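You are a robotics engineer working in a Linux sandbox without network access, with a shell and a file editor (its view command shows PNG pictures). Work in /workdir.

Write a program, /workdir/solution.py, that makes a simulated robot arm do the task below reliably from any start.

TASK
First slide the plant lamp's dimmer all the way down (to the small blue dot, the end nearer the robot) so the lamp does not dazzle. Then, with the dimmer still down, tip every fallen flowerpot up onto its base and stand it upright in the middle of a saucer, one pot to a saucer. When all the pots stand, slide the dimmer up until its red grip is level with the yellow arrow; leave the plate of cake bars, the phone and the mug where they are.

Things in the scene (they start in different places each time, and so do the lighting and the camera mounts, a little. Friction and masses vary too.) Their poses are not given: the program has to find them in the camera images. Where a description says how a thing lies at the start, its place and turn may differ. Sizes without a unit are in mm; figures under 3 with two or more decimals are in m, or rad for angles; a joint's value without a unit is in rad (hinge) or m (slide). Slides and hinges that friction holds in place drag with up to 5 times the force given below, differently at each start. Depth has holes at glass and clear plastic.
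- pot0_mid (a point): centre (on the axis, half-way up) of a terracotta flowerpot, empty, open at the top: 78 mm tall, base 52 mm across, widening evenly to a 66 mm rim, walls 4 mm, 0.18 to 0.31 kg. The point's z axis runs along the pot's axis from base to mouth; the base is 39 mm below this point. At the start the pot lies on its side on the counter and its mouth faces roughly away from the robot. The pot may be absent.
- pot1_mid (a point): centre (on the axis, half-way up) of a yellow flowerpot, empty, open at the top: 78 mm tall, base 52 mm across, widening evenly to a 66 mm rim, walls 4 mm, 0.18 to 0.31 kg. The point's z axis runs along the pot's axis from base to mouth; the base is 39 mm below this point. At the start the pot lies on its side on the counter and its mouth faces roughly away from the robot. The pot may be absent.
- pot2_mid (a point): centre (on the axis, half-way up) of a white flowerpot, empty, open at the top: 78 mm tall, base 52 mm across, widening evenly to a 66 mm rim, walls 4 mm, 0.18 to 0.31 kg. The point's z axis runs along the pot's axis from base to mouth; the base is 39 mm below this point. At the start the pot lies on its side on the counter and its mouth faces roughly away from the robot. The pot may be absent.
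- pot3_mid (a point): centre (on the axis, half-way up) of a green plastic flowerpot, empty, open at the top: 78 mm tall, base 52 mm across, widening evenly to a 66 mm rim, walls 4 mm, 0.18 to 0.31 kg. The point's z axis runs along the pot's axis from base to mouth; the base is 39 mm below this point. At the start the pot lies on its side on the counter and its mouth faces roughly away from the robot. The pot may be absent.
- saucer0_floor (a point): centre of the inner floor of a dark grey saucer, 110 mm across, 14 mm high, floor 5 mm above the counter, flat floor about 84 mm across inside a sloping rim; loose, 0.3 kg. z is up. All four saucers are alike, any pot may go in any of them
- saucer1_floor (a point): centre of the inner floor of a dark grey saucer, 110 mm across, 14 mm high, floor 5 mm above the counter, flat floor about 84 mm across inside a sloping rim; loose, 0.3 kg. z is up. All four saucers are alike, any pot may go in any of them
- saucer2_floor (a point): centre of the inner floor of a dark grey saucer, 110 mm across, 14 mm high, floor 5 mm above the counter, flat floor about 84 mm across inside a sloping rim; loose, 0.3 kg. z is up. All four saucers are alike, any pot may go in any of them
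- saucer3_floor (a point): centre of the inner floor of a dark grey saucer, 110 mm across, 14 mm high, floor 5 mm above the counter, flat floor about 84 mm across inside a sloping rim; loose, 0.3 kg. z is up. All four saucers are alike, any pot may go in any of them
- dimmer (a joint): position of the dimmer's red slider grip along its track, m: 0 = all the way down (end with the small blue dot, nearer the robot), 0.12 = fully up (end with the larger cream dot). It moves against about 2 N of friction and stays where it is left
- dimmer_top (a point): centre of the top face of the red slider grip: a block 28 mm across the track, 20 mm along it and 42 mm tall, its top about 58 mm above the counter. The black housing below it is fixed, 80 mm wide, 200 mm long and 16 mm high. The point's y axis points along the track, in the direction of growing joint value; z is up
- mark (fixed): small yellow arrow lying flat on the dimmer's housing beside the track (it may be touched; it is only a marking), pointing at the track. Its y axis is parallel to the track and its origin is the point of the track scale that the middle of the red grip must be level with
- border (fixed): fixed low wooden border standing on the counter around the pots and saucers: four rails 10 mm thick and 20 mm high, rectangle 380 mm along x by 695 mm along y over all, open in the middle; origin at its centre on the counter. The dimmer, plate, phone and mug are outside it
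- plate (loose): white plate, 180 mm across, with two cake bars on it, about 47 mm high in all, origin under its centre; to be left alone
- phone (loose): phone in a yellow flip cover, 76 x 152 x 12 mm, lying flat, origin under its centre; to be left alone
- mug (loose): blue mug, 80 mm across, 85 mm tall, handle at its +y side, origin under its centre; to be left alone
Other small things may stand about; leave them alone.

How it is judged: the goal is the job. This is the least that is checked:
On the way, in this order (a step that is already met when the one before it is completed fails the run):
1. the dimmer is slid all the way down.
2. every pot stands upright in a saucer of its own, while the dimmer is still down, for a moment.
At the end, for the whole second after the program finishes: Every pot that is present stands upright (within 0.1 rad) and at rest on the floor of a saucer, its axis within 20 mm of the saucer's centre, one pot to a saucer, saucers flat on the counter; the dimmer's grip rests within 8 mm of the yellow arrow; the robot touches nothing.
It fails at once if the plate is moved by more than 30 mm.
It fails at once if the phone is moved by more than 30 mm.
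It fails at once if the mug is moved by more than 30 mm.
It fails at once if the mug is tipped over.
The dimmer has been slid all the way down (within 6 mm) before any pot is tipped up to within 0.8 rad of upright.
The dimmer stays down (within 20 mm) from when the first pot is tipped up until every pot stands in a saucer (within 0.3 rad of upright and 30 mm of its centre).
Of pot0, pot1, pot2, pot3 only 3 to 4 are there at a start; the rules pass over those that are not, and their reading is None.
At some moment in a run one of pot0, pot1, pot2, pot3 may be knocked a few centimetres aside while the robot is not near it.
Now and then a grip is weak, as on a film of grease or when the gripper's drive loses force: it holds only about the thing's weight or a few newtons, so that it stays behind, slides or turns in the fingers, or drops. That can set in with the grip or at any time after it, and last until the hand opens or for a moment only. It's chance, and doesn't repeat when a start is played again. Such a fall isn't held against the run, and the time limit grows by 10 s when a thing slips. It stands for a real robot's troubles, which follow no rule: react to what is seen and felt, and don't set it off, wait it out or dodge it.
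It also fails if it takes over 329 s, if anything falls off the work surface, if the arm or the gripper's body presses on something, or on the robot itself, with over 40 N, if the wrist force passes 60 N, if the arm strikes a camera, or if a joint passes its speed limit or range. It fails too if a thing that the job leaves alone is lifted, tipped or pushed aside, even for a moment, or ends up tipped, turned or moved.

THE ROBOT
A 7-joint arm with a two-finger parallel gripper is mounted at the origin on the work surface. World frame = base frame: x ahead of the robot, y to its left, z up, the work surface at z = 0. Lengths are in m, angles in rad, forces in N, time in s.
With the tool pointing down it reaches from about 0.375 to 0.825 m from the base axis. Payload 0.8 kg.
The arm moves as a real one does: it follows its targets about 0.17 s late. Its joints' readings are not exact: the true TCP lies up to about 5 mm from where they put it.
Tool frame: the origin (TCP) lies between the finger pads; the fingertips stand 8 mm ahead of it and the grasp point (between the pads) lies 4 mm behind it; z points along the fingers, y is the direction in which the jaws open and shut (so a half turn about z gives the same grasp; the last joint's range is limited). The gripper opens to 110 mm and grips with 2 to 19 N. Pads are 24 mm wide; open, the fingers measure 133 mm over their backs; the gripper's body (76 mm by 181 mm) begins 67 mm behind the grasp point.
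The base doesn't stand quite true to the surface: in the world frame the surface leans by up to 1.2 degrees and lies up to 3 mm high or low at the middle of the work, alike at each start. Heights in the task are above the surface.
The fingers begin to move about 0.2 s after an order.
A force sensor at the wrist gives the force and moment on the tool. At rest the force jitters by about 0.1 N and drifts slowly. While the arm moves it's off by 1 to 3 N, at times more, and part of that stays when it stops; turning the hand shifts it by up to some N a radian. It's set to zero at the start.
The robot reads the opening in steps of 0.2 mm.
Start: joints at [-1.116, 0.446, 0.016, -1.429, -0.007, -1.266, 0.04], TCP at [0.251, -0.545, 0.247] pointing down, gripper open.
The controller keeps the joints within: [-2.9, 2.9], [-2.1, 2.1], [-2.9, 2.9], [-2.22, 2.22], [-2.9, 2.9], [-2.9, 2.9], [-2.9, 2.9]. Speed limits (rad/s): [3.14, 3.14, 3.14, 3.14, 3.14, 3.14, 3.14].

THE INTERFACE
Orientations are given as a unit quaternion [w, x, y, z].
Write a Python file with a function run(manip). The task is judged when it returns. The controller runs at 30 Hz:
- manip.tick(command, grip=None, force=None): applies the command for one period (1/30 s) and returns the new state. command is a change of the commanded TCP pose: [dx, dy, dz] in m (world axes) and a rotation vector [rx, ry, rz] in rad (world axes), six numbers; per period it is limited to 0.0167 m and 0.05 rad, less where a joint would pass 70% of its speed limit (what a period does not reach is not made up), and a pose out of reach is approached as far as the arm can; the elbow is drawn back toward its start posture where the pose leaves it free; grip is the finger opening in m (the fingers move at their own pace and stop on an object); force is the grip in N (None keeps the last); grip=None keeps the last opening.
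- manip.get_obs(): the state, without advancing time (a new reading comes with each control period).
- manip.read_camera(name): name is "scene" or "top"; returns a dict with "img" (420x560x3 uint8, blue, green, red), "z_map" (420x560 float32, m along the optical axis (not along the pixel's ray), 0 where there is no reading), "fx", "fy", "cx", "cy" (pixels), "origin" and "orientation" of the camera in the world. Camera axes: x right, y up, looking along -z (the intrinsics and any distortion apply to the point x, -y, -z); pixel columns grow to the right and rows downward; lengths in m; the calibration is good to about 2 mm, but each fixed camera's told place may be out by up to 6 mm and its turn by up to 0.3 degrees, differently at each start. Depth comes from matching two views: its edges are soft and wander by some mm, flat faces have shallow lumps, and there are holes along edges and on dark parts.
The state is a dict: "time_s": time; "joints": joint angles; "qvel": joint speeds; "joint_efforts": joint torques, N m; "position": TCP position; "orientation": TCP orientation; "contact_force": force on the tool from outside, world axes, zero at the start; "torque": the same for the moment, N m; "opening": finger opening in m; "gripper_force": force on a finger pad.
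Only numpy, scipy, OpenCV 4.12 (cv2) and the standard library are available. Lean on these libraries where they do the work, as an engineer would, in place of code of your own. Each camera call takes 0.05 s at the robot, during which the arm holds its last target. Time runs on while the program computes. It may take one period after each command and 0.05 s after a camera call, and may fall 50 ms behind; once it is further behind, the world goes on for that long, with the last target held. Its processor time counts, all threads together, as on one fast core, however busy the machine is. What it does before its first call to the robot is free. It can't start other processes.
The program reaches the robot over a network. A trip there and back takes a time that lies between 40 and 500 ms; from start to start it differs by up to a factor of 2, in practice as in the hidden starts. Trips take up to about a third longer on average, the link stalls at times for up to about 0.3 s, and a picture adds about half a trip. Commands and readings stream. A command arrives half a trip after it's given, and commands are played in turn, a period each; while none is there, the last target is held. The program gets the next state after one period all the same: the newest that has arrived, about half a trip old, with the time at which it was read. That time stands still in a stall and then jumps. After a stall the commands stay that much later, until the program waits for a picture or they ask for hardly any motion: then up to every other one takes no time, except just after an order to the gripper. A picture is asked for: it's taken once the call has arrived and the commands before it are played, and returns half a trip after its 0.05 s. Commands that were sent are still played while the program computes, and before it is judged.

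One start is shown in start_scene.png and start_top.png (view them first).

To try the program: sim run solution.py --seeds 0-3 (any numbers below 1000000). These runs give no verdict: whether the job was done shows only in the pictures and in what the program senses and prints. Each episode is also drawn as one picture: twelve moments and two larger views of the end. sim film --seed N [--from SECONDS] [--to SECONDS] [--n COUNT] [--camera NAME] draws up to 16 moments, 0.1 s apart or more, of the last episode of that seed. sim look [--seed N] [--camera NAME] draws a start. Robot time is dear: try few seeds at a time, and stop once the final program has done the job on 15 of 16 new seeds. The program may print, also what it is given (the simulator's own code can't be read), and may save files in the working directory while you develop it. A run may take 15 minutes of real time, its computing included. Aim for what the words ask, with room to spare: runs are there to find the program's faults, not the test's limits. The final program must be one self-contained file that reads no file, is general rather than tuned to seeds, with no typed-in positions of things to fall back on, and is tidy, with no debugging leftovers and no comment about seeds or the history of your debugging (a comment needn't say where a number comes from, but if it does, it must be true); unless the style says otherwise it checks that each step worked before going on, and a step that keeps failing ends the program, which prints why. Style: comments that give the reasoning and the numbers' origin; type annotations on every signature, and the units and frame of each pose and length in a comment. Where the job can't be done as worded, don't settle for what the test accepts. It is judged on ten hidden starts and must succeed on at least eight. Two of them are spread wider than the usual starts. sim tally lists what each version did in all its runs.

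View /workdir/start_scene.png

View /workdir/start_top.png

```bash
cd /workdir; ls -la; sim --help; sim run --help; sim look --help; sim film --help; nproc; python3 -V; python3 -c "import matplotlib"
```

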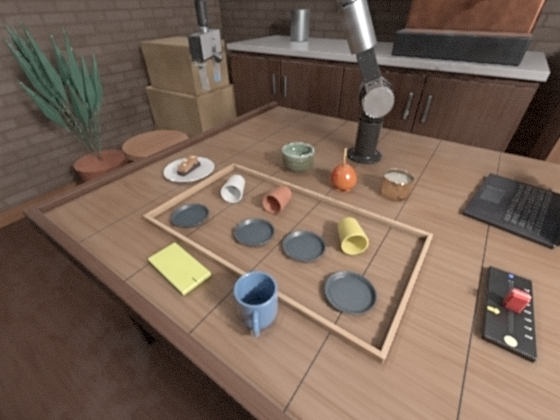

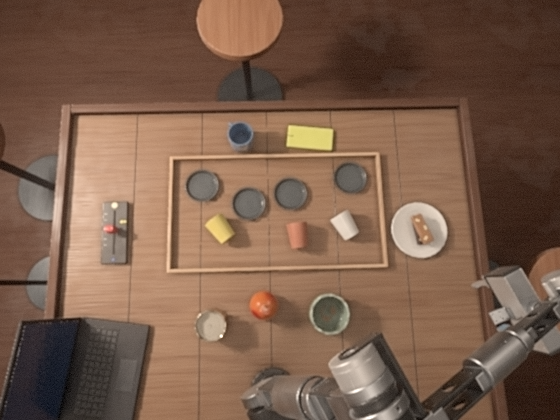

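```text
total 668
drwxr-xr-x  3 agent agent   4096 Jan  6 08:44 .
drwxr-xr-x 23 root  root    4096 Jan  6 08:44 ..
drwxr-xr-x  2 agent agent   4096 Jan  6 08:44 pics
-rw-r--r--  1 agent agent 342802 Jan  1  1970 start_scene.png
-rw-r--r--  1 agent agent 325397 Jan  1  1970 start_top.png
usage: sim [-h] {run,look,film,tally} ...

positional arguments:
  {run,look,film,tally}

options:
  -h, --help            show this help message and exit
usage: sim run [-h] [--seeds SEEDS] [--film] program

positional arguments:
  program

options:
  -h, --help     show this help message and exit
  --seeds SEEDS
  --film
usage: sim look [-h] [--seed SEED] [--camera CAMERA]

options:
  -h, --help       show this help message and exit
  --seed SEED
  --camera CAMERA
usage: sim film [-h] [--seed SEED] [--from START] [--to STOP] [--n N]
                [--camera CAMERA]

options:
  -h, --help       show this help message and exit
  --seed SEED
  --from START
  --to STOP
  --n N
  --camera CAMERA
4
Python 3.13.15
Traceback (most recent call last):
  File "<string>", line 1, in <module>
    import matplotlib
ModuleNotFoundError: No module named 'matplotlib'
```

```bash
cd /workdir; mkdir -p data dev; cat > dev/cap.py <<'E'
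import numpy as np, pickle, time, os
def run(manip):
    s=manip.get_obs(); print(s)
    out=[]
    for i in range(3):
        for n in ("top","scene"):
            c=manip.read_camera(n); out.append((n,c))
            print(n,{k:v for k,v in c.items() if k not in("img","z_map")}, manip.get_obs()["time_s"])
    k=len(os.listdir('/workdir/data'))
    pickle.dump(out,open(f'/workdir/data/cap{k}.pkl','wb'))
E
sim run dev/cap.py --seeds 0-5; ls data pics
```

```text
seed 0: ran (2.02 s)
  peaks (forces smoothed over 0.04 s; joint_speed as a share of its limit): {'wrist_N': 0.1, 'joint_speed': 0.0}
  printed:
    {'time_s': 0.0, 'joints': array([-1.11581001,  0.44683488,  0.01570609, -1.43008256, -0.0068193 ,
           -1.26623284,  0.04043248]), 'qvel': array([-0.00172802, -0.00080646, -0.00143152, -0.00031874,  0.00076972,
            0.00233058,  0.00034667]), 'joint_efforts': array([-8.90829695e-02, -2.11569188e+01, -6.27710029e-01,  8.92485131e+00,
           -3.41635680e-01, -2.42463765e-02,  6.01821340e-03]), 'position': array([ 0.25049953, -0.54483527,  0.24577061]), 'orientation': array([-5.02094964e-04,  8.41894453e-01, -5.39641682e-01, -5.76467375e-04]), 'contact_force': array([0., 0., 0.]), 'torque': array([-0.00282201, -0.00182538, -0.00424475]), 'gripper_force': 0.0, 'opening': 0.109892}
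    top {'fx': 371.8155368757307, 'fy': 371.8155368757307, 'cx': 278.193937062085, 'cy': 214.03515265173027, 'origin': array([ 0.28450104, -0.01363529,  1.19326447]), 'orientation': array([ 0.71060132,  0.07751034, -0.08268656, -0.69440683])} 0.0917
    scene {'fx': 278.6794125402861, 'fy': 278.6794125402861, 'cx': 277.6784015378884, 'cy': 207.9628529585258, 'origin': array([1.03257685, 0.29152699, 0.52207901]), 'orientation': array([0.43413582, 0.20905748, 0.38277885, 0.78822675])} 0.2167
    top {'fx': 371.8155368757307, 'fy': 371.8155368757307, 'cx': 278.193937062085, 'cy': 214.03515265173027, 'origin': array([ 0.28450104, -0.01363529,  1.19326447]), 'orientation': array([ 0.71060132,  0.07751034, -0.08268656, -0.69440683])} 0.3333
    scene {'fx': 278.6794125402861, 'fy': 278.6794125402861, 'cx': 277.6784015378884, 'cy': 207.9628529585258, 'origin': array([1.03257685, 0.29152699, 0.52207901]), 'orientation': array([0.43413582, 0.20905748, 0.38277885, 0.78822675])} 0.4583
    top {'fx': 371.8155368757307, 'fy': 371.8155368757307, 'cx': 278.193937062085, 'cy': 214.03515265173027, 'origin': array([ 0.28450104, -0.01363529,  1.19326447]), 'orientation': array([ 0.71060132,  0.07751034, -0.08268656, -0.69440683])} 0.5833
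    scene {'fx': 278.6794125402861, 'fy': 278.6794125402861, 'cx': 277.6784015378884, 'cy': 207.9628529585258, 'origin': array([1.03257685, 0.29152699, 0.52207901]), 'orientation': array([0.43413582, 0.20905748, 0.38277885, 0.78822675])} 0.6917
seed 1: ran (1.98 s)
  peaks (forces smoothed over 0.04 s; joint_speed as a share of its limit): {'wrist_N': 0.1, 'joint_speed': 0.0}
  printed:
    {'time_s': 0.0, 'joints': array([-1.11578957,  0.44685362,  0.01567758, -1.4301029 , -0.00681352,
           -1.26617876,  0.04039207]), 'qvel': array([-0.00148025, -0.00017722,  0.00180109,  0.00114704,  0.00098241,
            0.00104447,  0.00083209]), 'joint_efforts': array([-8.81921142e-02, -2.11502900e+01, -6.24523319e-01,  8.93274216e+00,
           -3.35730821e-01, -2.17004493e-02,  5.91442407e-03]), 'position': array([ 0.25050079, -0.54484067,  0.24575208]), 'orientation': array([-4.95582015e-04,  8.41903503e-01, -5.39627575e-01, -5.71706011e-04]), 'contact_force': array([0., 0., 0.]), 'torque': array([ 0.00418877, -0.0095837 ,  0.00283544]), 'gripper_force': 0.0, 'opening': 0.109892}
    top {'fx': 371.8155368757307, 'fy': 371.8155368757307, 'cx': 278.193937062085, 'cy': 214.03515265173027, 'origin': array([0.2840449 , 0.00693213, 1.17502347]), 'orientation': array([-0.66150251, -0.07695999,  0.0887601 ,  0.7406843 ])} 0.0917
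    scene {'fx': 278.6794125402861, 'fy': 278.6794125402861, 'cx': 277.6784015378884, 'cy': 207.9628529585258, 'origin': array([1.0167247 , 0.31227682, 0.52223243]), 'orientation': array([0.42150239, 0.18369082, 0.38173192, 0.80179434])} 0.2083
    top {'fx': 371.8155368757307, 'fy': 371.8155368757307, 'cx': 278.193937062085, 'cy': 214.03515265173027, 'origin': array([0.2840449 , 0.00693213, 1.17502347]), 'orientation': array([-0.66150251, -0.07695999,  0.0887601 ,  0.7406843 ])} 0.3167
    scene {'fx': 278.6794125402861, 'fy': 278.6794125402861, 'cx': 277.6784015378884, 'cy': 207.9628529585258, 'origin': array([1.0167247 , 0.31227682, 0.52223243]), 'orientation': array([0.42150239, 0.18369082, 0.38173192, 0.80179434])} 0.4333
    top {'fx': 371.8155368757307, 'fy': 371.8155368757307, 'cx': 278.193937062085, 'cy': 214.03515265173027, 'origin': array([0.2840449 , 0.00693213, 1.17502347]), 'orientation': array([-0.66150251, -0.07695999,  0.0887601 ,  0.7406843 ])} 0.55
    scene {'fx': 278.6794125402861, 'fy': 278.6794125402861, 'cx': 277.6784015378884, 'cy': 207.9628529585258, 'origin': array([1.0167247 , 0.31227682, 0.52223243]), 'orientation': array([0.42150239, 0.18369082, 0.38173192, 0.80179434])} 0.6667
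seed 2: ran (2.17 s)
  peaks (forces smoothed over 0.04 s; joint_speed as a share of its limit): {'wrist_N': 0.1, 'joint_speed': 0.0}
  printed:
    {'time_s': 0.0, 'joints': array([-1.11576205,  0.44685432,  0.01569072, -1.43008446, -0.00683576,
           -1.26616236,  0.0404057 ]), 'qvel': array([ 0.00102254,  0.00049881,  0.0009871 , -0.00155397,  0.00077325,
            0.00017993,  0.00030834]), 'joint_efforts': array([-8.92025558e-02, -2.11563745e+01, -6.34430598e-01,  8.92477900e+00,
           -3.39819647e-01, -2.37964886e-02, -1.15189199e-03]), 'position': array([ 0.25052273, -0.54484527,  0.24575924]), 'orientation': array([-4.80205772e-04,  8.41912233e-01, -5.39613979e-01, -5.60875529e-04]), 'contact_force': array([0., 0., 0.]), 'torque': array([ 0.00105493,  0.00550362, -0.00299748]), 'gripper_force': 0.0, 'opening': 0.109892}
    top {'fx': 371.8155368757307, 'fy': 371.8155368757307, 'cx': 278.193937062085, 'cy': 214.03515265173027, 'origin': array([ 0.28185045, -0.02171865,  1.17641854]), 'orientation': array([ 0.74969033,  0.08419974, -0.07783118, -0.65177997])} 0.1083
    scene {'fx': 278.6794125402861, 'fy': 278.6794125402861, 'cx': 277.6784015378884, 'cy': 207.9628529585258, 'origin': array([1.00515566, 0.31773103, 0.5161701 ]), 'orientation': array([0.41006523, 0.2021726 , 0.38802946, 0.80025364])} 0.25
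    top {'fx': 371.8155368757307, 'fy': 371.8155368757307, 'cx': 278.193937062085, 'cy': 214.03515265173027, 'origin': array([ 0.28185045, -0.02171865,  1.17641854]), 'orientation': array([ 0.74969033,  0.08419974, -0.07783118, -0.65177997])} 0.4083
    scene {'fx': 278.6794125402861, 'fy': 278.6794125402861, 'cx': 277.6784015378884, 'cy': 207.9628529585258, 'origin': array([1.00515566, 0.31773103, 0.5161701 ]), 'orientation': array([0.41006523, 0.2021726 , 0.38802946, 0.80025364])} 0.55
    top {'fx': 371.8155368757307, 'fy': 371.8155368757307, 'cx': 278.193937062085, 'cy': 214.03515265173027, 'origin': array([ 0.28185045, -0.02171865,  1.17641854]), 'orientation': array([ 0.74969033,  0.08419974, -0.07783118, -0.65177997])} 0.7
    scene {'fx': 278.6794125402861, 'fy': 278.6794125402861, 'cx': 277.6784015378884, 'cy': 207.9628529585258, 'origin': array([1.00515566, 0.31773103, 0.5161701 ]), 'orientation': array([0.41006523, 0.2021726 , 0.38802946, 0.80025364])} 0.8333
seed 3: ran (2.06 s)
  peaks (forces smoothed over 0.04 s; joint_speed as a share of its limit): {'wrist_N': 0.1, 'joint_speed': 0.0}
  printed:
    {'time_s': 0.0, 'joints': array([-1.11578188,  0.44685064,  0.01567031, -1.43008678, -0.00678601,
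           -1.26618954,  0.04041215]), 'qvel': array([ 1.38116967e-04,  8.33209803e-04, -3.62657662e-04, -1.15947398e-03,
           -4.76331615e-05, -1.27257391e-03,  8.73872001e-05]), 'joint_efforts': array([-8.24725864e-02, -2.11535438e+01, -6.30969770e-01,  8.91872523e+00,
           -3.39991984e-01, -1.99489613e-02,  7.29788494e-03]), 'position': array([ 0.25050924, -0.5448395 ,  0.24575958]), 'orientation': array([-5.03419040e-04,  8.41896133e-01, -5.39639075e-01, -5.62326787e-04]), 'contact_force': array([0., 0., 0.]), 'torque': array([-0.00278781, -0.00387555, -0.00592639]), 'gripper_force': 0.0, 'opening': 0.109892}
    top {'fx': 371.8155368757307, 'fy': 371.8155368757307, 'cx': 278.193937062085, 'cy': 214.03515265173027, 'origin': array([ 0.31042033, -0.02503635,  1.20964029]), 'orientation': array([ 0.70929741,  0.06529011, -0.06602295, -0.69876703])} 0.1
    scene {'fx': 278.6794125402861, 'fy': 278.6794125402861, 'cx': 277.6784015378884, 'cy': 207.9628529585258, 'origin': array([1.02215511, 0.31752552, 0.51702502]), 'orientation': array([0.40910381, 0.19886053, 0.40386542, 0.7937136 ])} 0.225
    top {'fx': 371.8155368757307, 'fy': 371.8155368757307, 'cx': 278.193937062085, 'cy': 214.03515265173027, 'origin': array([ 0.31042033, -0.02503635,  1.20964029]), 'orientation': array([ 0.70929741,  0.06529011, -0.06602295, -0.69876703])} 0.3583
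    scene {'fx': 278.6794125402861, 'fy': 278.6794125402861, 'cx': 277.6784015378884, 'cy': 207.9628529585258, 'origin': array([1.02215511, 0.31752552, 0.51702502]), 'orientation': array([0.40910381, 0.19886053, 0.40386542, 0.7937136 ])} 0.4833
    top {'fx': 371.8155368757307, 'fy': 371.8155368757307, 'cx': 278.193937062085, 'cy': 214.03515265173027, 'origin': array([ 0.31042033, -0.02503635,  1.20964029]), 'orientation': array([ 0.70929741,  0.06529011, -0.06602295, -0.69876703])} 0.6083
    scene {'fx': 278.6794125402861, 'fy': 278.6794125402861, 'cx': 277.6784015378884, 'cy': 207.9628529585258, 'origin': array([1.02215511, 0.31752552, 0.51702502]), 'orientation': array([0.40910381, 0.19886053, 0.40386542, 0.7937136 ])} 0.7333
seed 4: ran (2.0 s)
  peaks (forces smoothed over 0.04 s; joint_speed as a share of its limit): {'wrist_N': 0.1, 'joint_speed': 0.0}
  printed:
    {'time_s': 0.0, 'joints': array([-1.11578475,  0.44685448,  0.01568495, -1.43007039, -0.00680926,
           -1.26619093,  0.04036778]), 'qvel': array([-5.23549075e-04, -8.57151132e-04, -8.06148374e-04,  8.08630349e-05,
            6.02201733e-04, -5.81046491e-04,  8.29941139e-05]), 'joint_efforts': array([-8.68236924e-02, -2.11617392e+01, -6.33392152e-01,  8.92599465e+00,
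           -3.43007511e-01, -1.50697960e-02, -2.75772023e-03]), 'position': array([ 0.25051253, -0.54484643,  0.24576405]), 'orientation': array([-4.93758219e-04,  8.41912754e-01, -5.39613154e-01, -5.61453867e-04]), 'contact_force': array([0., 0., 0.]), 'torque': array([ 0.01100779, -0.00790625,  0.0118211 ]), 'gripper_force': 0.0, 'opening': 0.109892}
    top {'fx': 371.8155368757307, 'fy': 371.8155368757307, 'cx': 278.193937062085, 'cy': 214.03515265173027, 'origin': array([ 0.3004916 , -0.02210029,  1.19915046]), 'orientation': array([-0.69197227, -0.0793959 ,  0.08124026,  0.71293106])} 0.0917
    scene {'fx': 278.6794125402861, 'fy': 278.6794125402861, 'cx': 277.6784015378884, 'cy': 207.9628529585258, 'origin': array([1.04571121, 0.30814174, 0.51160735]), 'orientation': array([0.42148164, 0.22640389, 0.40869605, 0.77721429])} 0.2083
    top {'fx': 371.8155368757307, 'fy': 371.8155368757307, 'cx': 278.193937062085, 'cy': 214.03515265173027, 'origin': array([ 0.3004916 , -0.02210029,  1.19915046]), 'orientation': array([-0.69197227, -0.0793959 ,  0.08124026,  0.71293106])} 0.3333
    scene {'fx': 278.6794125402861, 'fy': 278.6794125402861, 'cx': 277.6784015378884, 'cy': 207.9628529585258, 'origin': array([1.04571121, 0.30814174, 0.51160735]), 'orientation': array([0.42148164, 0.22640389, 0.40869605, 0.77721429])} 0.45
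    top {'fx': 371.8155368757307, 'fy': 371.8155368757307, 'cx': 278.193937062085, 'cy': 214.03515265173027, 'origin': array([ 0.3004916 , -0.02210029,  1.19915046]), 'orientation': array([-0.69197227, -0.0793959 ,  0.08124026,  0.71293106])} 0.5667
    scene {'fx': 278.6794125402861, 'fy': 278.6794125402861, 'cx': 277.6784015378884, 'cy': 207.9628529585258, 'origin': array([1.04571121, 0.30814174, 0.51160735]), 'orientation': array([0.42148164, 0.22640389, 0.40869605, 0.77721429])} 0.6833
seed 5: ran (2.06 s)
  peaks (forces smoothed over 0.04 s; joint_speed as a share of its limit): {'wrist_N': 0.1, 'joint_speed': 0.0}
  printed:
    {'time_s': 0.0, 'joints': array([-1.11578034,  0.4468328 ,  0.01567964, -1.43011796, -0.00680537,
           -1.26621662,  0.04036159]), 'qvel': array([-0.00086472, -0.00160666,  0.00048695, -0.00034515,  0.00069921,
           -0.00237861, -0.00089937]), 'joint_efforts': array([-8.40588326e-02, -2.11633493e+01, -6.27316743e-01,  8.91567402e+00,
           -3.44203696e-01, -2.54427427e-02,  8.72333028e-03]), 'position': array([ 0.25050108, -0.5448217 ,  0.24575827]), 'orientation': array([-5.07296268e-04,  8.41914077e-01, -5.39611054e-01, -5.83433717e-04]), 'contact_force': array([0., 0., 0.]), 'torque': array([-0.00093028,  0.00249008,  0.00399162]), 'gripper_force': 0.0, 'opening': 0.109892}
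    top {'fx': 371.8155368757307, 'fy': 371.8155368757307, 'cx': 278.193937062085, 'cy': 214.03515265173027, 'origin': array([ 0.28756439, -0.01382679,  1.20665498]), 'orientation': array([-0.69031192, -0.07385863,  0.08020335,  0.71524945])} 0.1
    scene {'fx': 278.6794125402861, 'fy': 278.6794125402861, 'cx': 277.6784015378884, 'cy': 207.9628529585258, 'origin': array([1.04478483, 0.31269454, 0.51865445]), 'orientation': array([0.41556751, 0.20517194, 0.40341301, 0.78896518])} 0.225
    top {'fx': 371.8155368757307, 'fy': 371.8155368757307, 'cx': 278.193937062085, 'cy': 214.03515265173027, 'origin': array([ 0.28756439, -0.01382679,  1.20665498]), 'orientation': array([-0.69031192, -0.07385863,  0.08020335,  0.71524945])} 0.3583
    scene {'fx': 278.6794125402861, 'fy': 278.6794125402861, 'cx': 277.6784015378884, 'cy': 207.9628529585258, 'origin': array([1.04478483, 0.31269454, 0.51865445]), 'orientation': array([0.41556751, 0.20517194, 0.40341301, 0.78896518])} 0.4833
    top {'fx': 371.8155368757307, 'fy': 371.8155368757307, 'cx': 278.193937062085, 'cy': 214.03515265173027, 'origin': array([ 0.28756439, -0.01382679,  1.20665498]), 'orientation': array([-0.69031192, -0.07385863,  0.08020335,  0.71524945])} 0.6083
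    scene {'fx': 278.6794125402861, 'fy': 278.6794125402861, 'cx': 277.6784015378884, 'cy': 207.9628529585258, 'origin': array([1.04478483, 0.31269454, 0.51865445]), 'orientation': array([0.41556751, 0.20517194, 0.40341301, 0.78896518])} 0.7333
6 run
data:
cap0.pkl
cap1.pkl
cap2.pkl
cap3.pkl
cap4.pkl
cap5.pkl

pics:
```

```bash
cd /workdir; cat > dev/v.py <<'E'
import pickle,numpy as np,cv2
from scipy.spatial.transform import Rotation as R
def rot(q): return R.from_quat([q[1],q[2],q[3],q[0]]).as_matrix()
def cloud(c):
    v,u=np.mgrid[:420,:560]; z=c['z_map']
    p=np.stack([(u-c['cx'])/c['fx']*z,-(v-c['cy'])/c['fy']*z,-z],-1)
    return p@rot(c['orientation']).T+c['origin']
if __name__=="__main__":
  for n,j in(('top',0),('scene',1)):
    ims=[pickle.load(open(f'data/cap{k}.pkl','rb'))[j][1]['img'] for k in range(6)]
    cv2.imwrite(f'dev/{n}s.png',np.vstack([np.hstack(ims[:3]),np.hstack(ims[3:])]))
  d=pickle.load(open('data/cap0.pkl','rb'))
  rows=[]
  for j in(0,1):
    c=d[j][1];P=cloud(c);h=cv2.applyColorMap(np.clip((P[...,2]+.02)/.11*255,0,255).astype('u1'),cv2.COLORMAP_TURBO);h[c['z_map']==0]=0
    rows.append(np.hstack([c['img'],h]))
  cv2.imwrite('dev/h.png',cv2.resize(np.vstack(rows),None,fx=1.7,fy=1.7,interpolation=cv2.INTER_NEAREST))
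E
python3 dev/v.py
```

View /workdir/dev/tops.png

View /workdir/dev/scenes.png

View /workdir/dev/h.png

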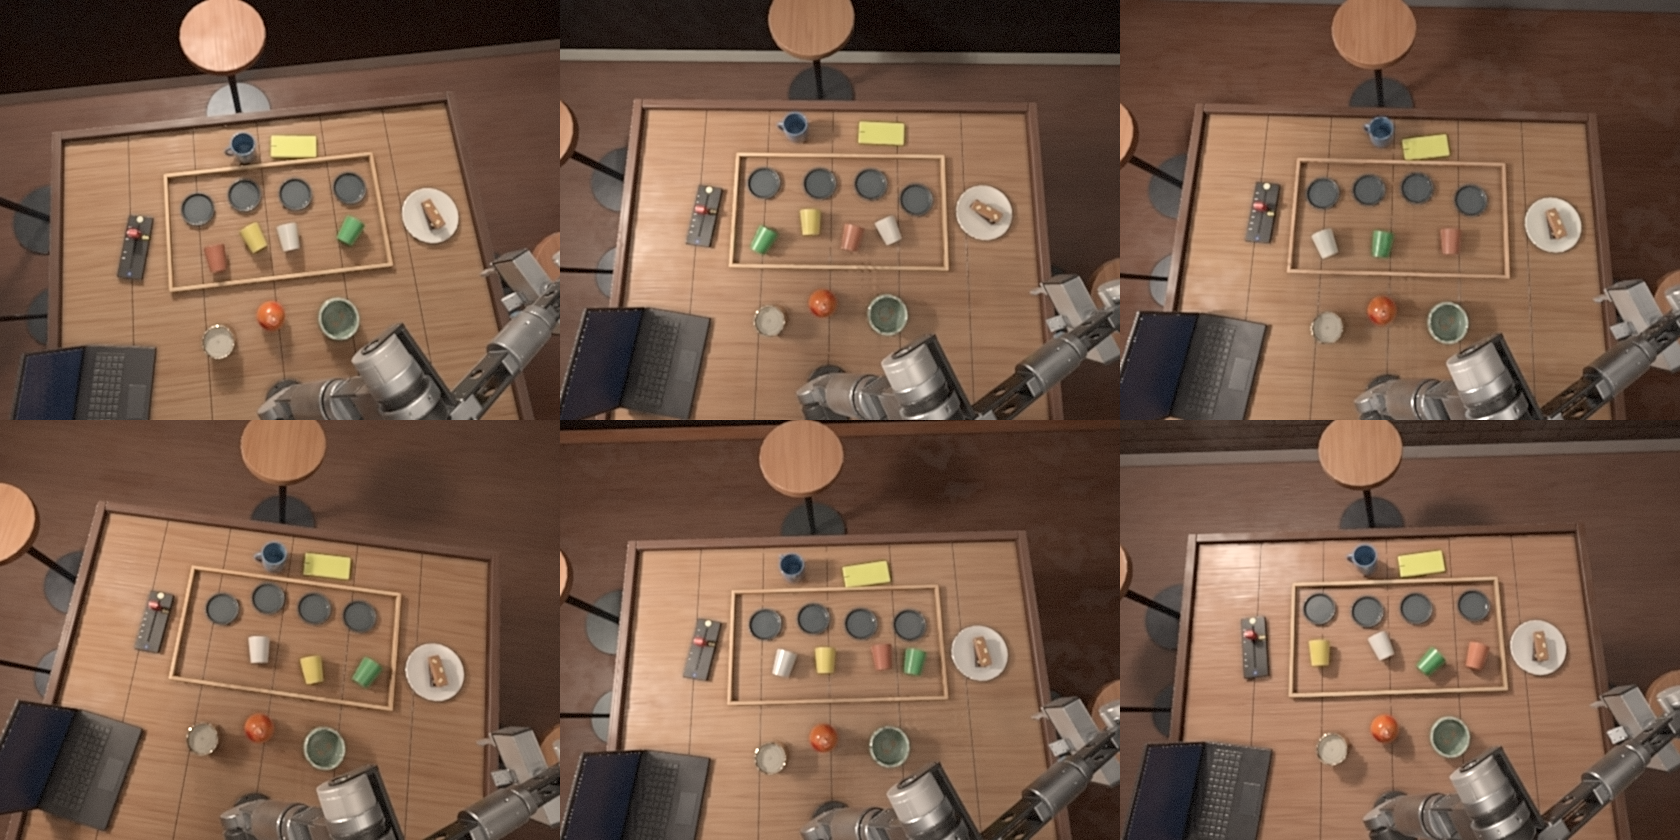

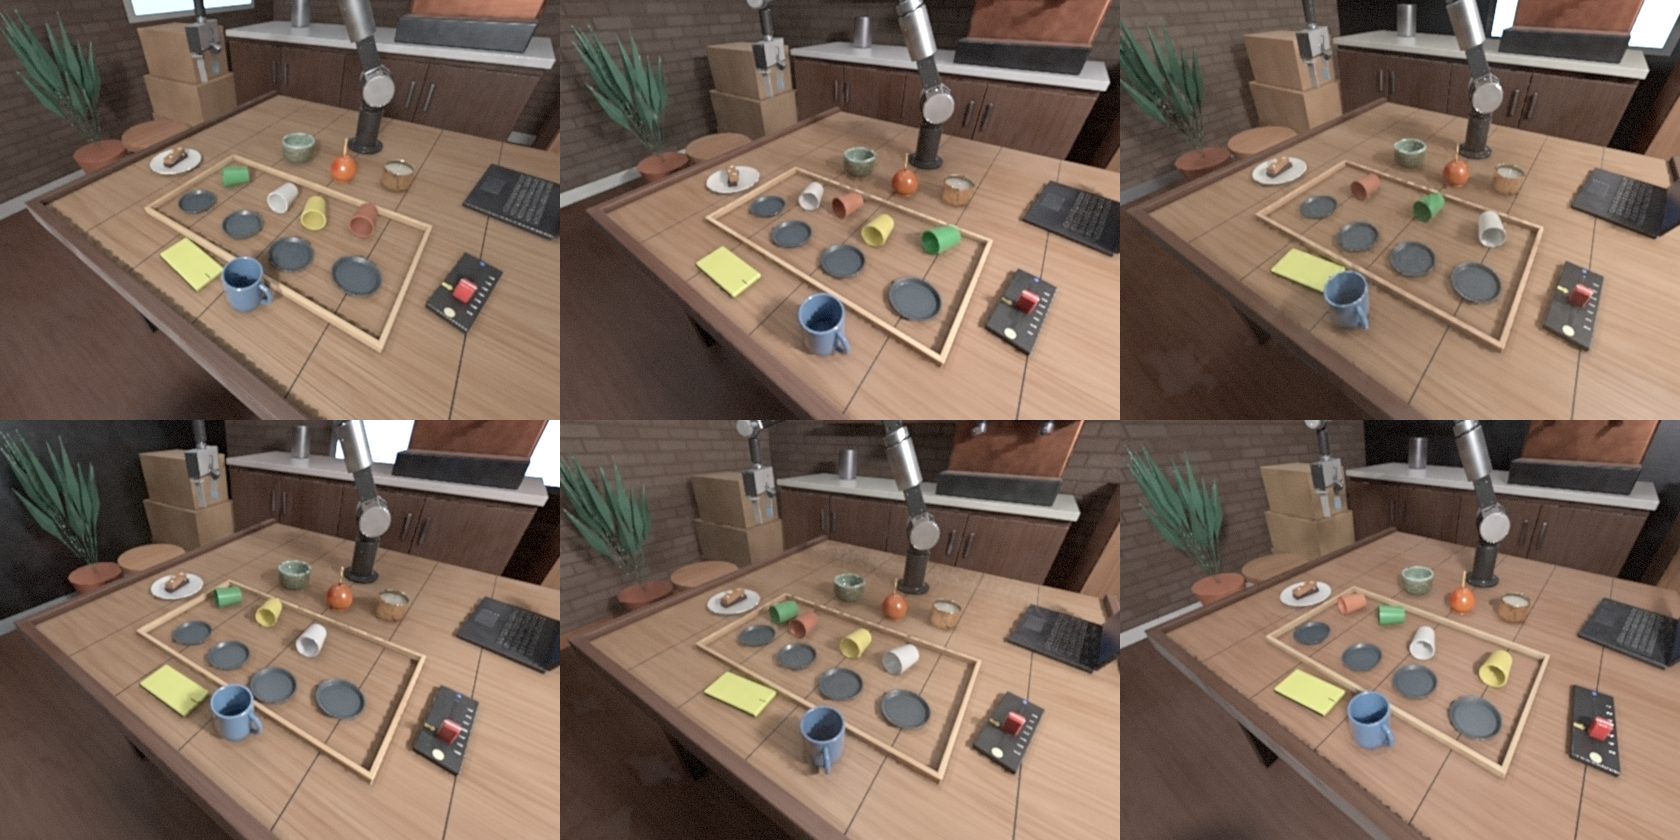

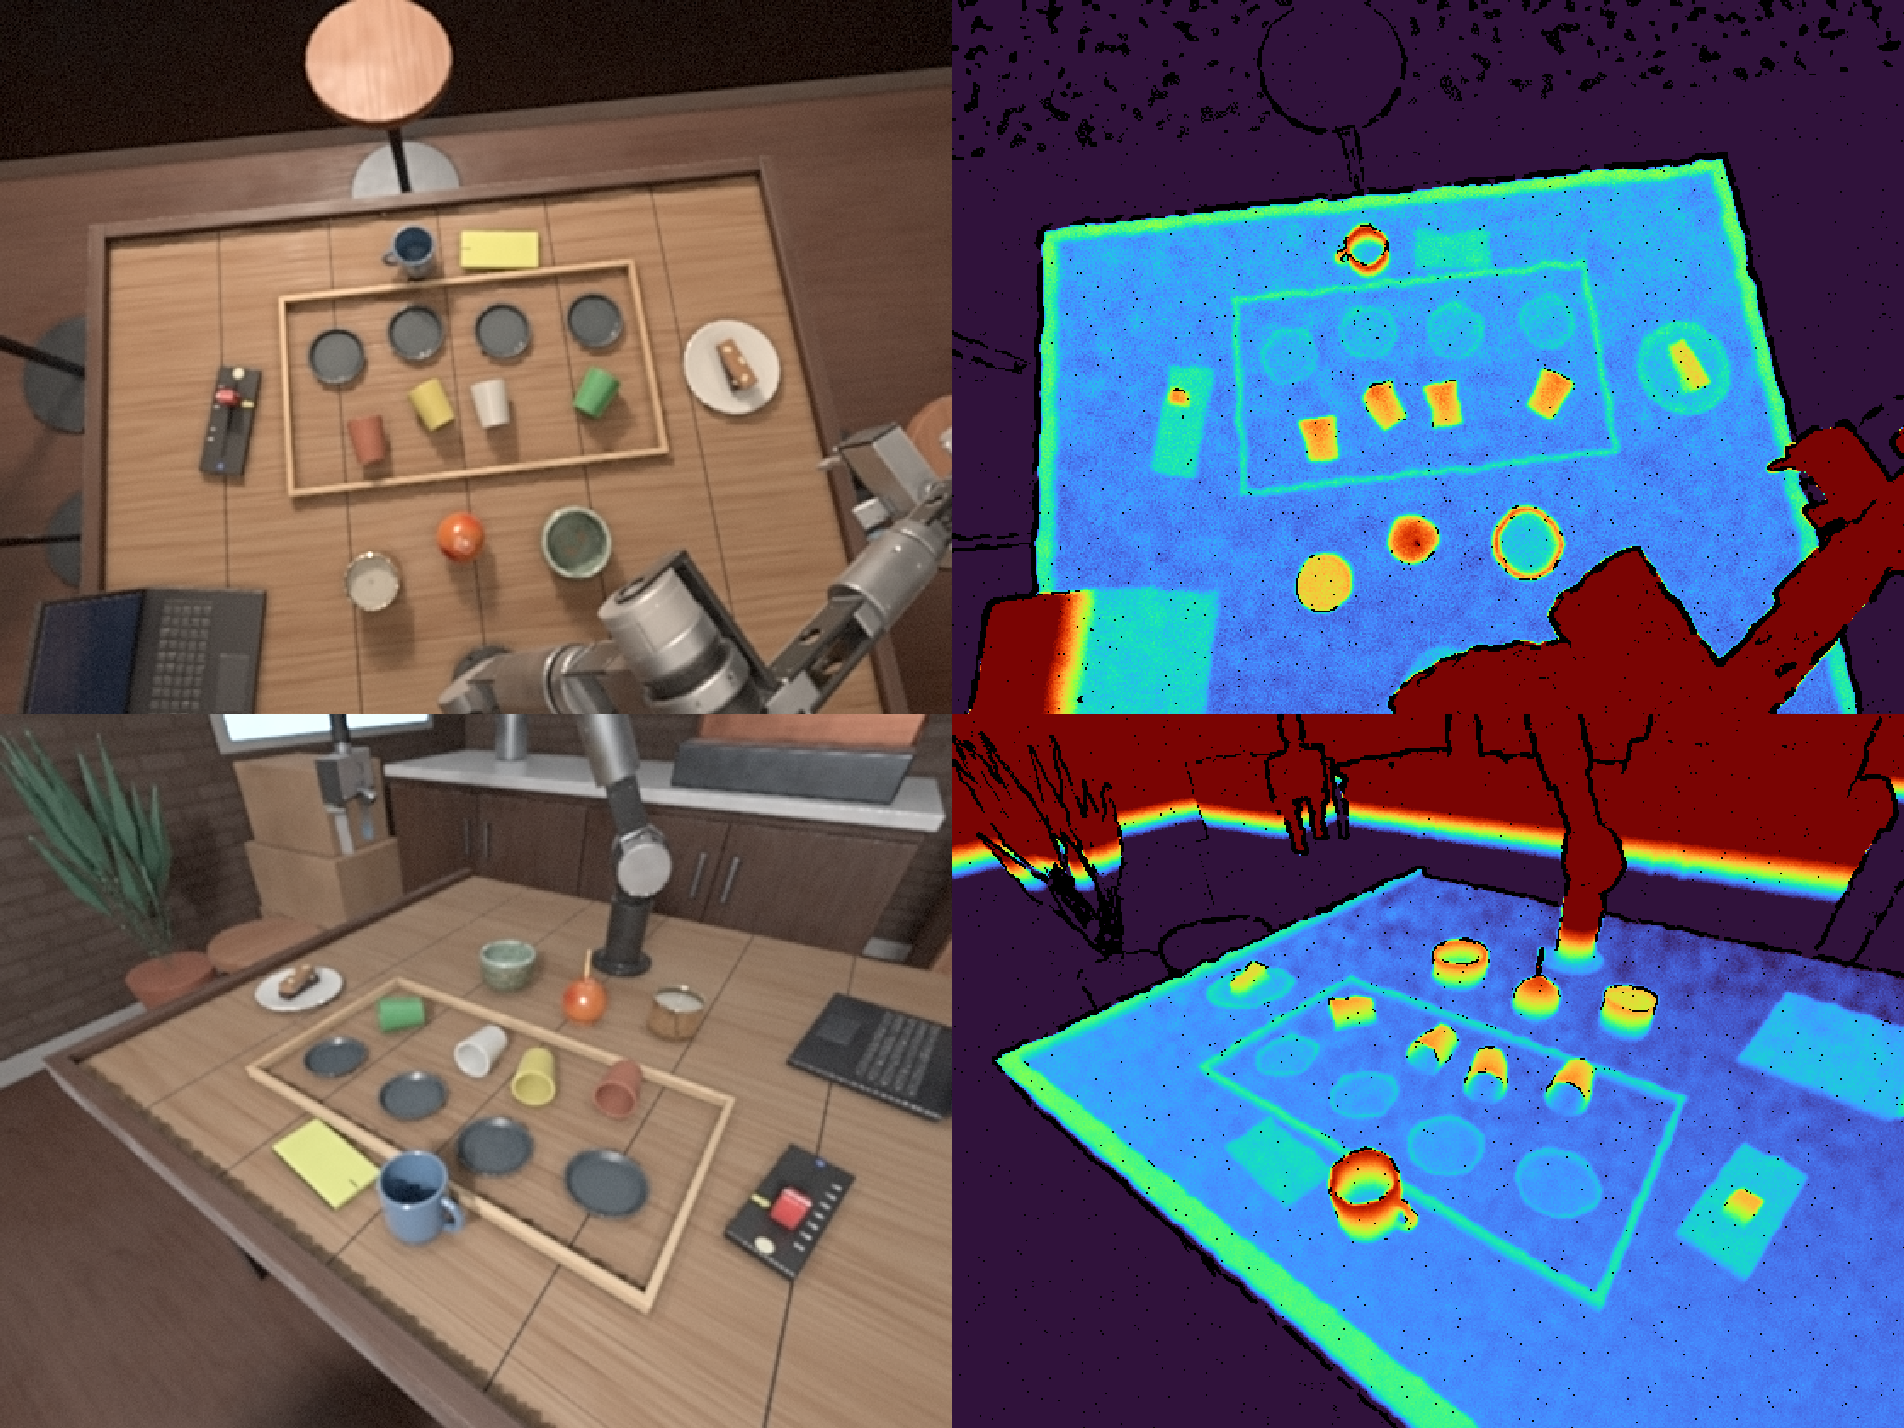

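```bash
cd /workdir; cat > dev/kin.py <<'E'
import numpy as np, pickle
from scipy.spatial.transform import Rotation as R
def rq(q): return R.from_quat([q[1],q[2],q[3],q[0]])
def run(manip):
    s=manip.get_obs(); log=[]; pics=[]
    P=[s['position'].copy(), rq(s['orientation'])]
    def go(p,r,grip=None,pic=True):
        p=np.array(p); dp=p-P[0]; dr=(r*P[1].inv()).as_rotvec()
        n=int(max(np.linalg.norm(dp)/0.007,np.linalg.norm(dr)/0.022,10))
        t=np.linspace(0,1,n+1); w=np.diff(t*t*(3-2*t))
        for k in list(w)+[0]*20:
            c=np.r_[dp*k,dr*k]; s=manip.tick(c,grip=grip); log.append((c,s))
        P[:]=[p,r]
        print(np.round(s['joints'],2),np.round((s['position']-p)*1e3,1),np.round((rq(s['orientation'])*r.inv()).as_rotvec(),3),np.round(s['contact_force'],1),s['opening'])
        if pic: pics.append((s,manip.read_camera('top'),manip.read_camera('scene')))
    def O(yaw,tilt,spin=0): return R.from_euler('z',yaw)*R.from_euler('y',-tilt)*R.from_euler('x',np.pi)*R.from_euler('z',spin)
    go([.5,-.25,.25],O(-.4,0),pic=False)
    go([.6,.1,.2],O(0,0))
    go([.7,.2,.2],O(1.9,0))
    go([.7,.2,.2],O(-1.15,0),0.06)
    go([.5,.0,.16],O(0,-.8),0.11)
    go([.5,.25,.16],O(-.6,-.8))
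    go([.5,.25,.16],O(.9,-.8))
    go([.65,.0,.16],O(0,.8))
    go([.65,.2,.16],O(-.5,.8))
    go([.65,-.2,.16],O(.6,.7),0.0)
    go([.55,.5,.15],O(0,0))
    pickle.dump((log,pics),open('/workdir/data/kin.pkl','wb'))
E
sim run dev/kin.py --seeds 0; ls pics
```

```text
seed 0: ran (37.38 s)
  peaks (forces smoothed over 0.04 s; joint_speed as a share of its limit): {'wrist_N': 1.11, 'joint_speed': 0.7}
  printed:
    [-0.56  0.34  0.17 -1.57 -0.06 -1.23  0.03] [-0.  -0.5  0.7] [-0.001 -0.001 -0.   ] [-2.2 -0.3 -0.4] 0.109892
    [ 0.05  0.47  0.21 -1.51 -0.1  -1.17  0.28] [ 0.  -0.6  0.8] [-0.    -0.002 -0.001] [-2.9 -1.  -0. ] 0.109892
    [ 0.14  0.72  0.33 -1.09 -0.22 -1.36 -1.47] [-0.1 -0.5  0.8] [ 0.001  0.001 -0.   ] [-1.5 -5.5 -0. ] 0.109892
    [ 0.36  0.78 -0.11 -1.01  0.07 -1.36  1.42] [ 0.3 -0.5  0.8] [-0.001 -0.001 -0.   ] [0.1 0.2 0.1] 0.059926
    [-0.07  0.78  0.18 -1.3  -0.05 -1.87  0.11] [-0.6 -0.9  0.5] [-0.001 -0.     0.   ] [-2.3 -1.1  2. ] 0.109892
    [ 0.1   0.74  0.2  -1.34  0.46 -1.62  0.79] [-0.1  0.4  0.8] [-0.    -0.001  0.001] [-1.1 -0.3  1.6] 0.109892
    [ 0.48  0.87  0.24 -1.16 -0.34 -1.93 -0.17] [-1.4 -1.4  0.2] [-0.002  0.002  0.001] [-3.  -3.2  1.8] 0.109892
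    [ 0.12  0.39 -0.09 -2.02  0.03  0.07  0.02] [ 0.4 -0.4  2.4] [-0.    -0.004 -0.   ] [-1.9 -1.2 -1.4] 0.109892
    [ 1.21  1.03 -1.08 -1.62  0.35 -0.45  0.85] [-1.5 -8.1 -2.3] [-0.006  0.004  0.004] [-0.7 -0.6 -2.1] 0.109892
    [-1.2   0.55  1.14 -2.   -0.27 -0.3  -0.43] [-1.7 74.  -8.4] [ 0.002 -0.002 -0.205] [-2.7 -1.7 -1.3] 0.000498
    [ 0.8   1.03  0.21 -0.65 -0.25 -1.58  1.08] [-0.7 73.9 -7.3] [-0.132 -0.002 -0.157] [-2.7 -0.6 -0.3] 0.000498
seed 0 drawn, picture: /workdir/pics/film_7_0.png
1 run
film_7_0.png
```

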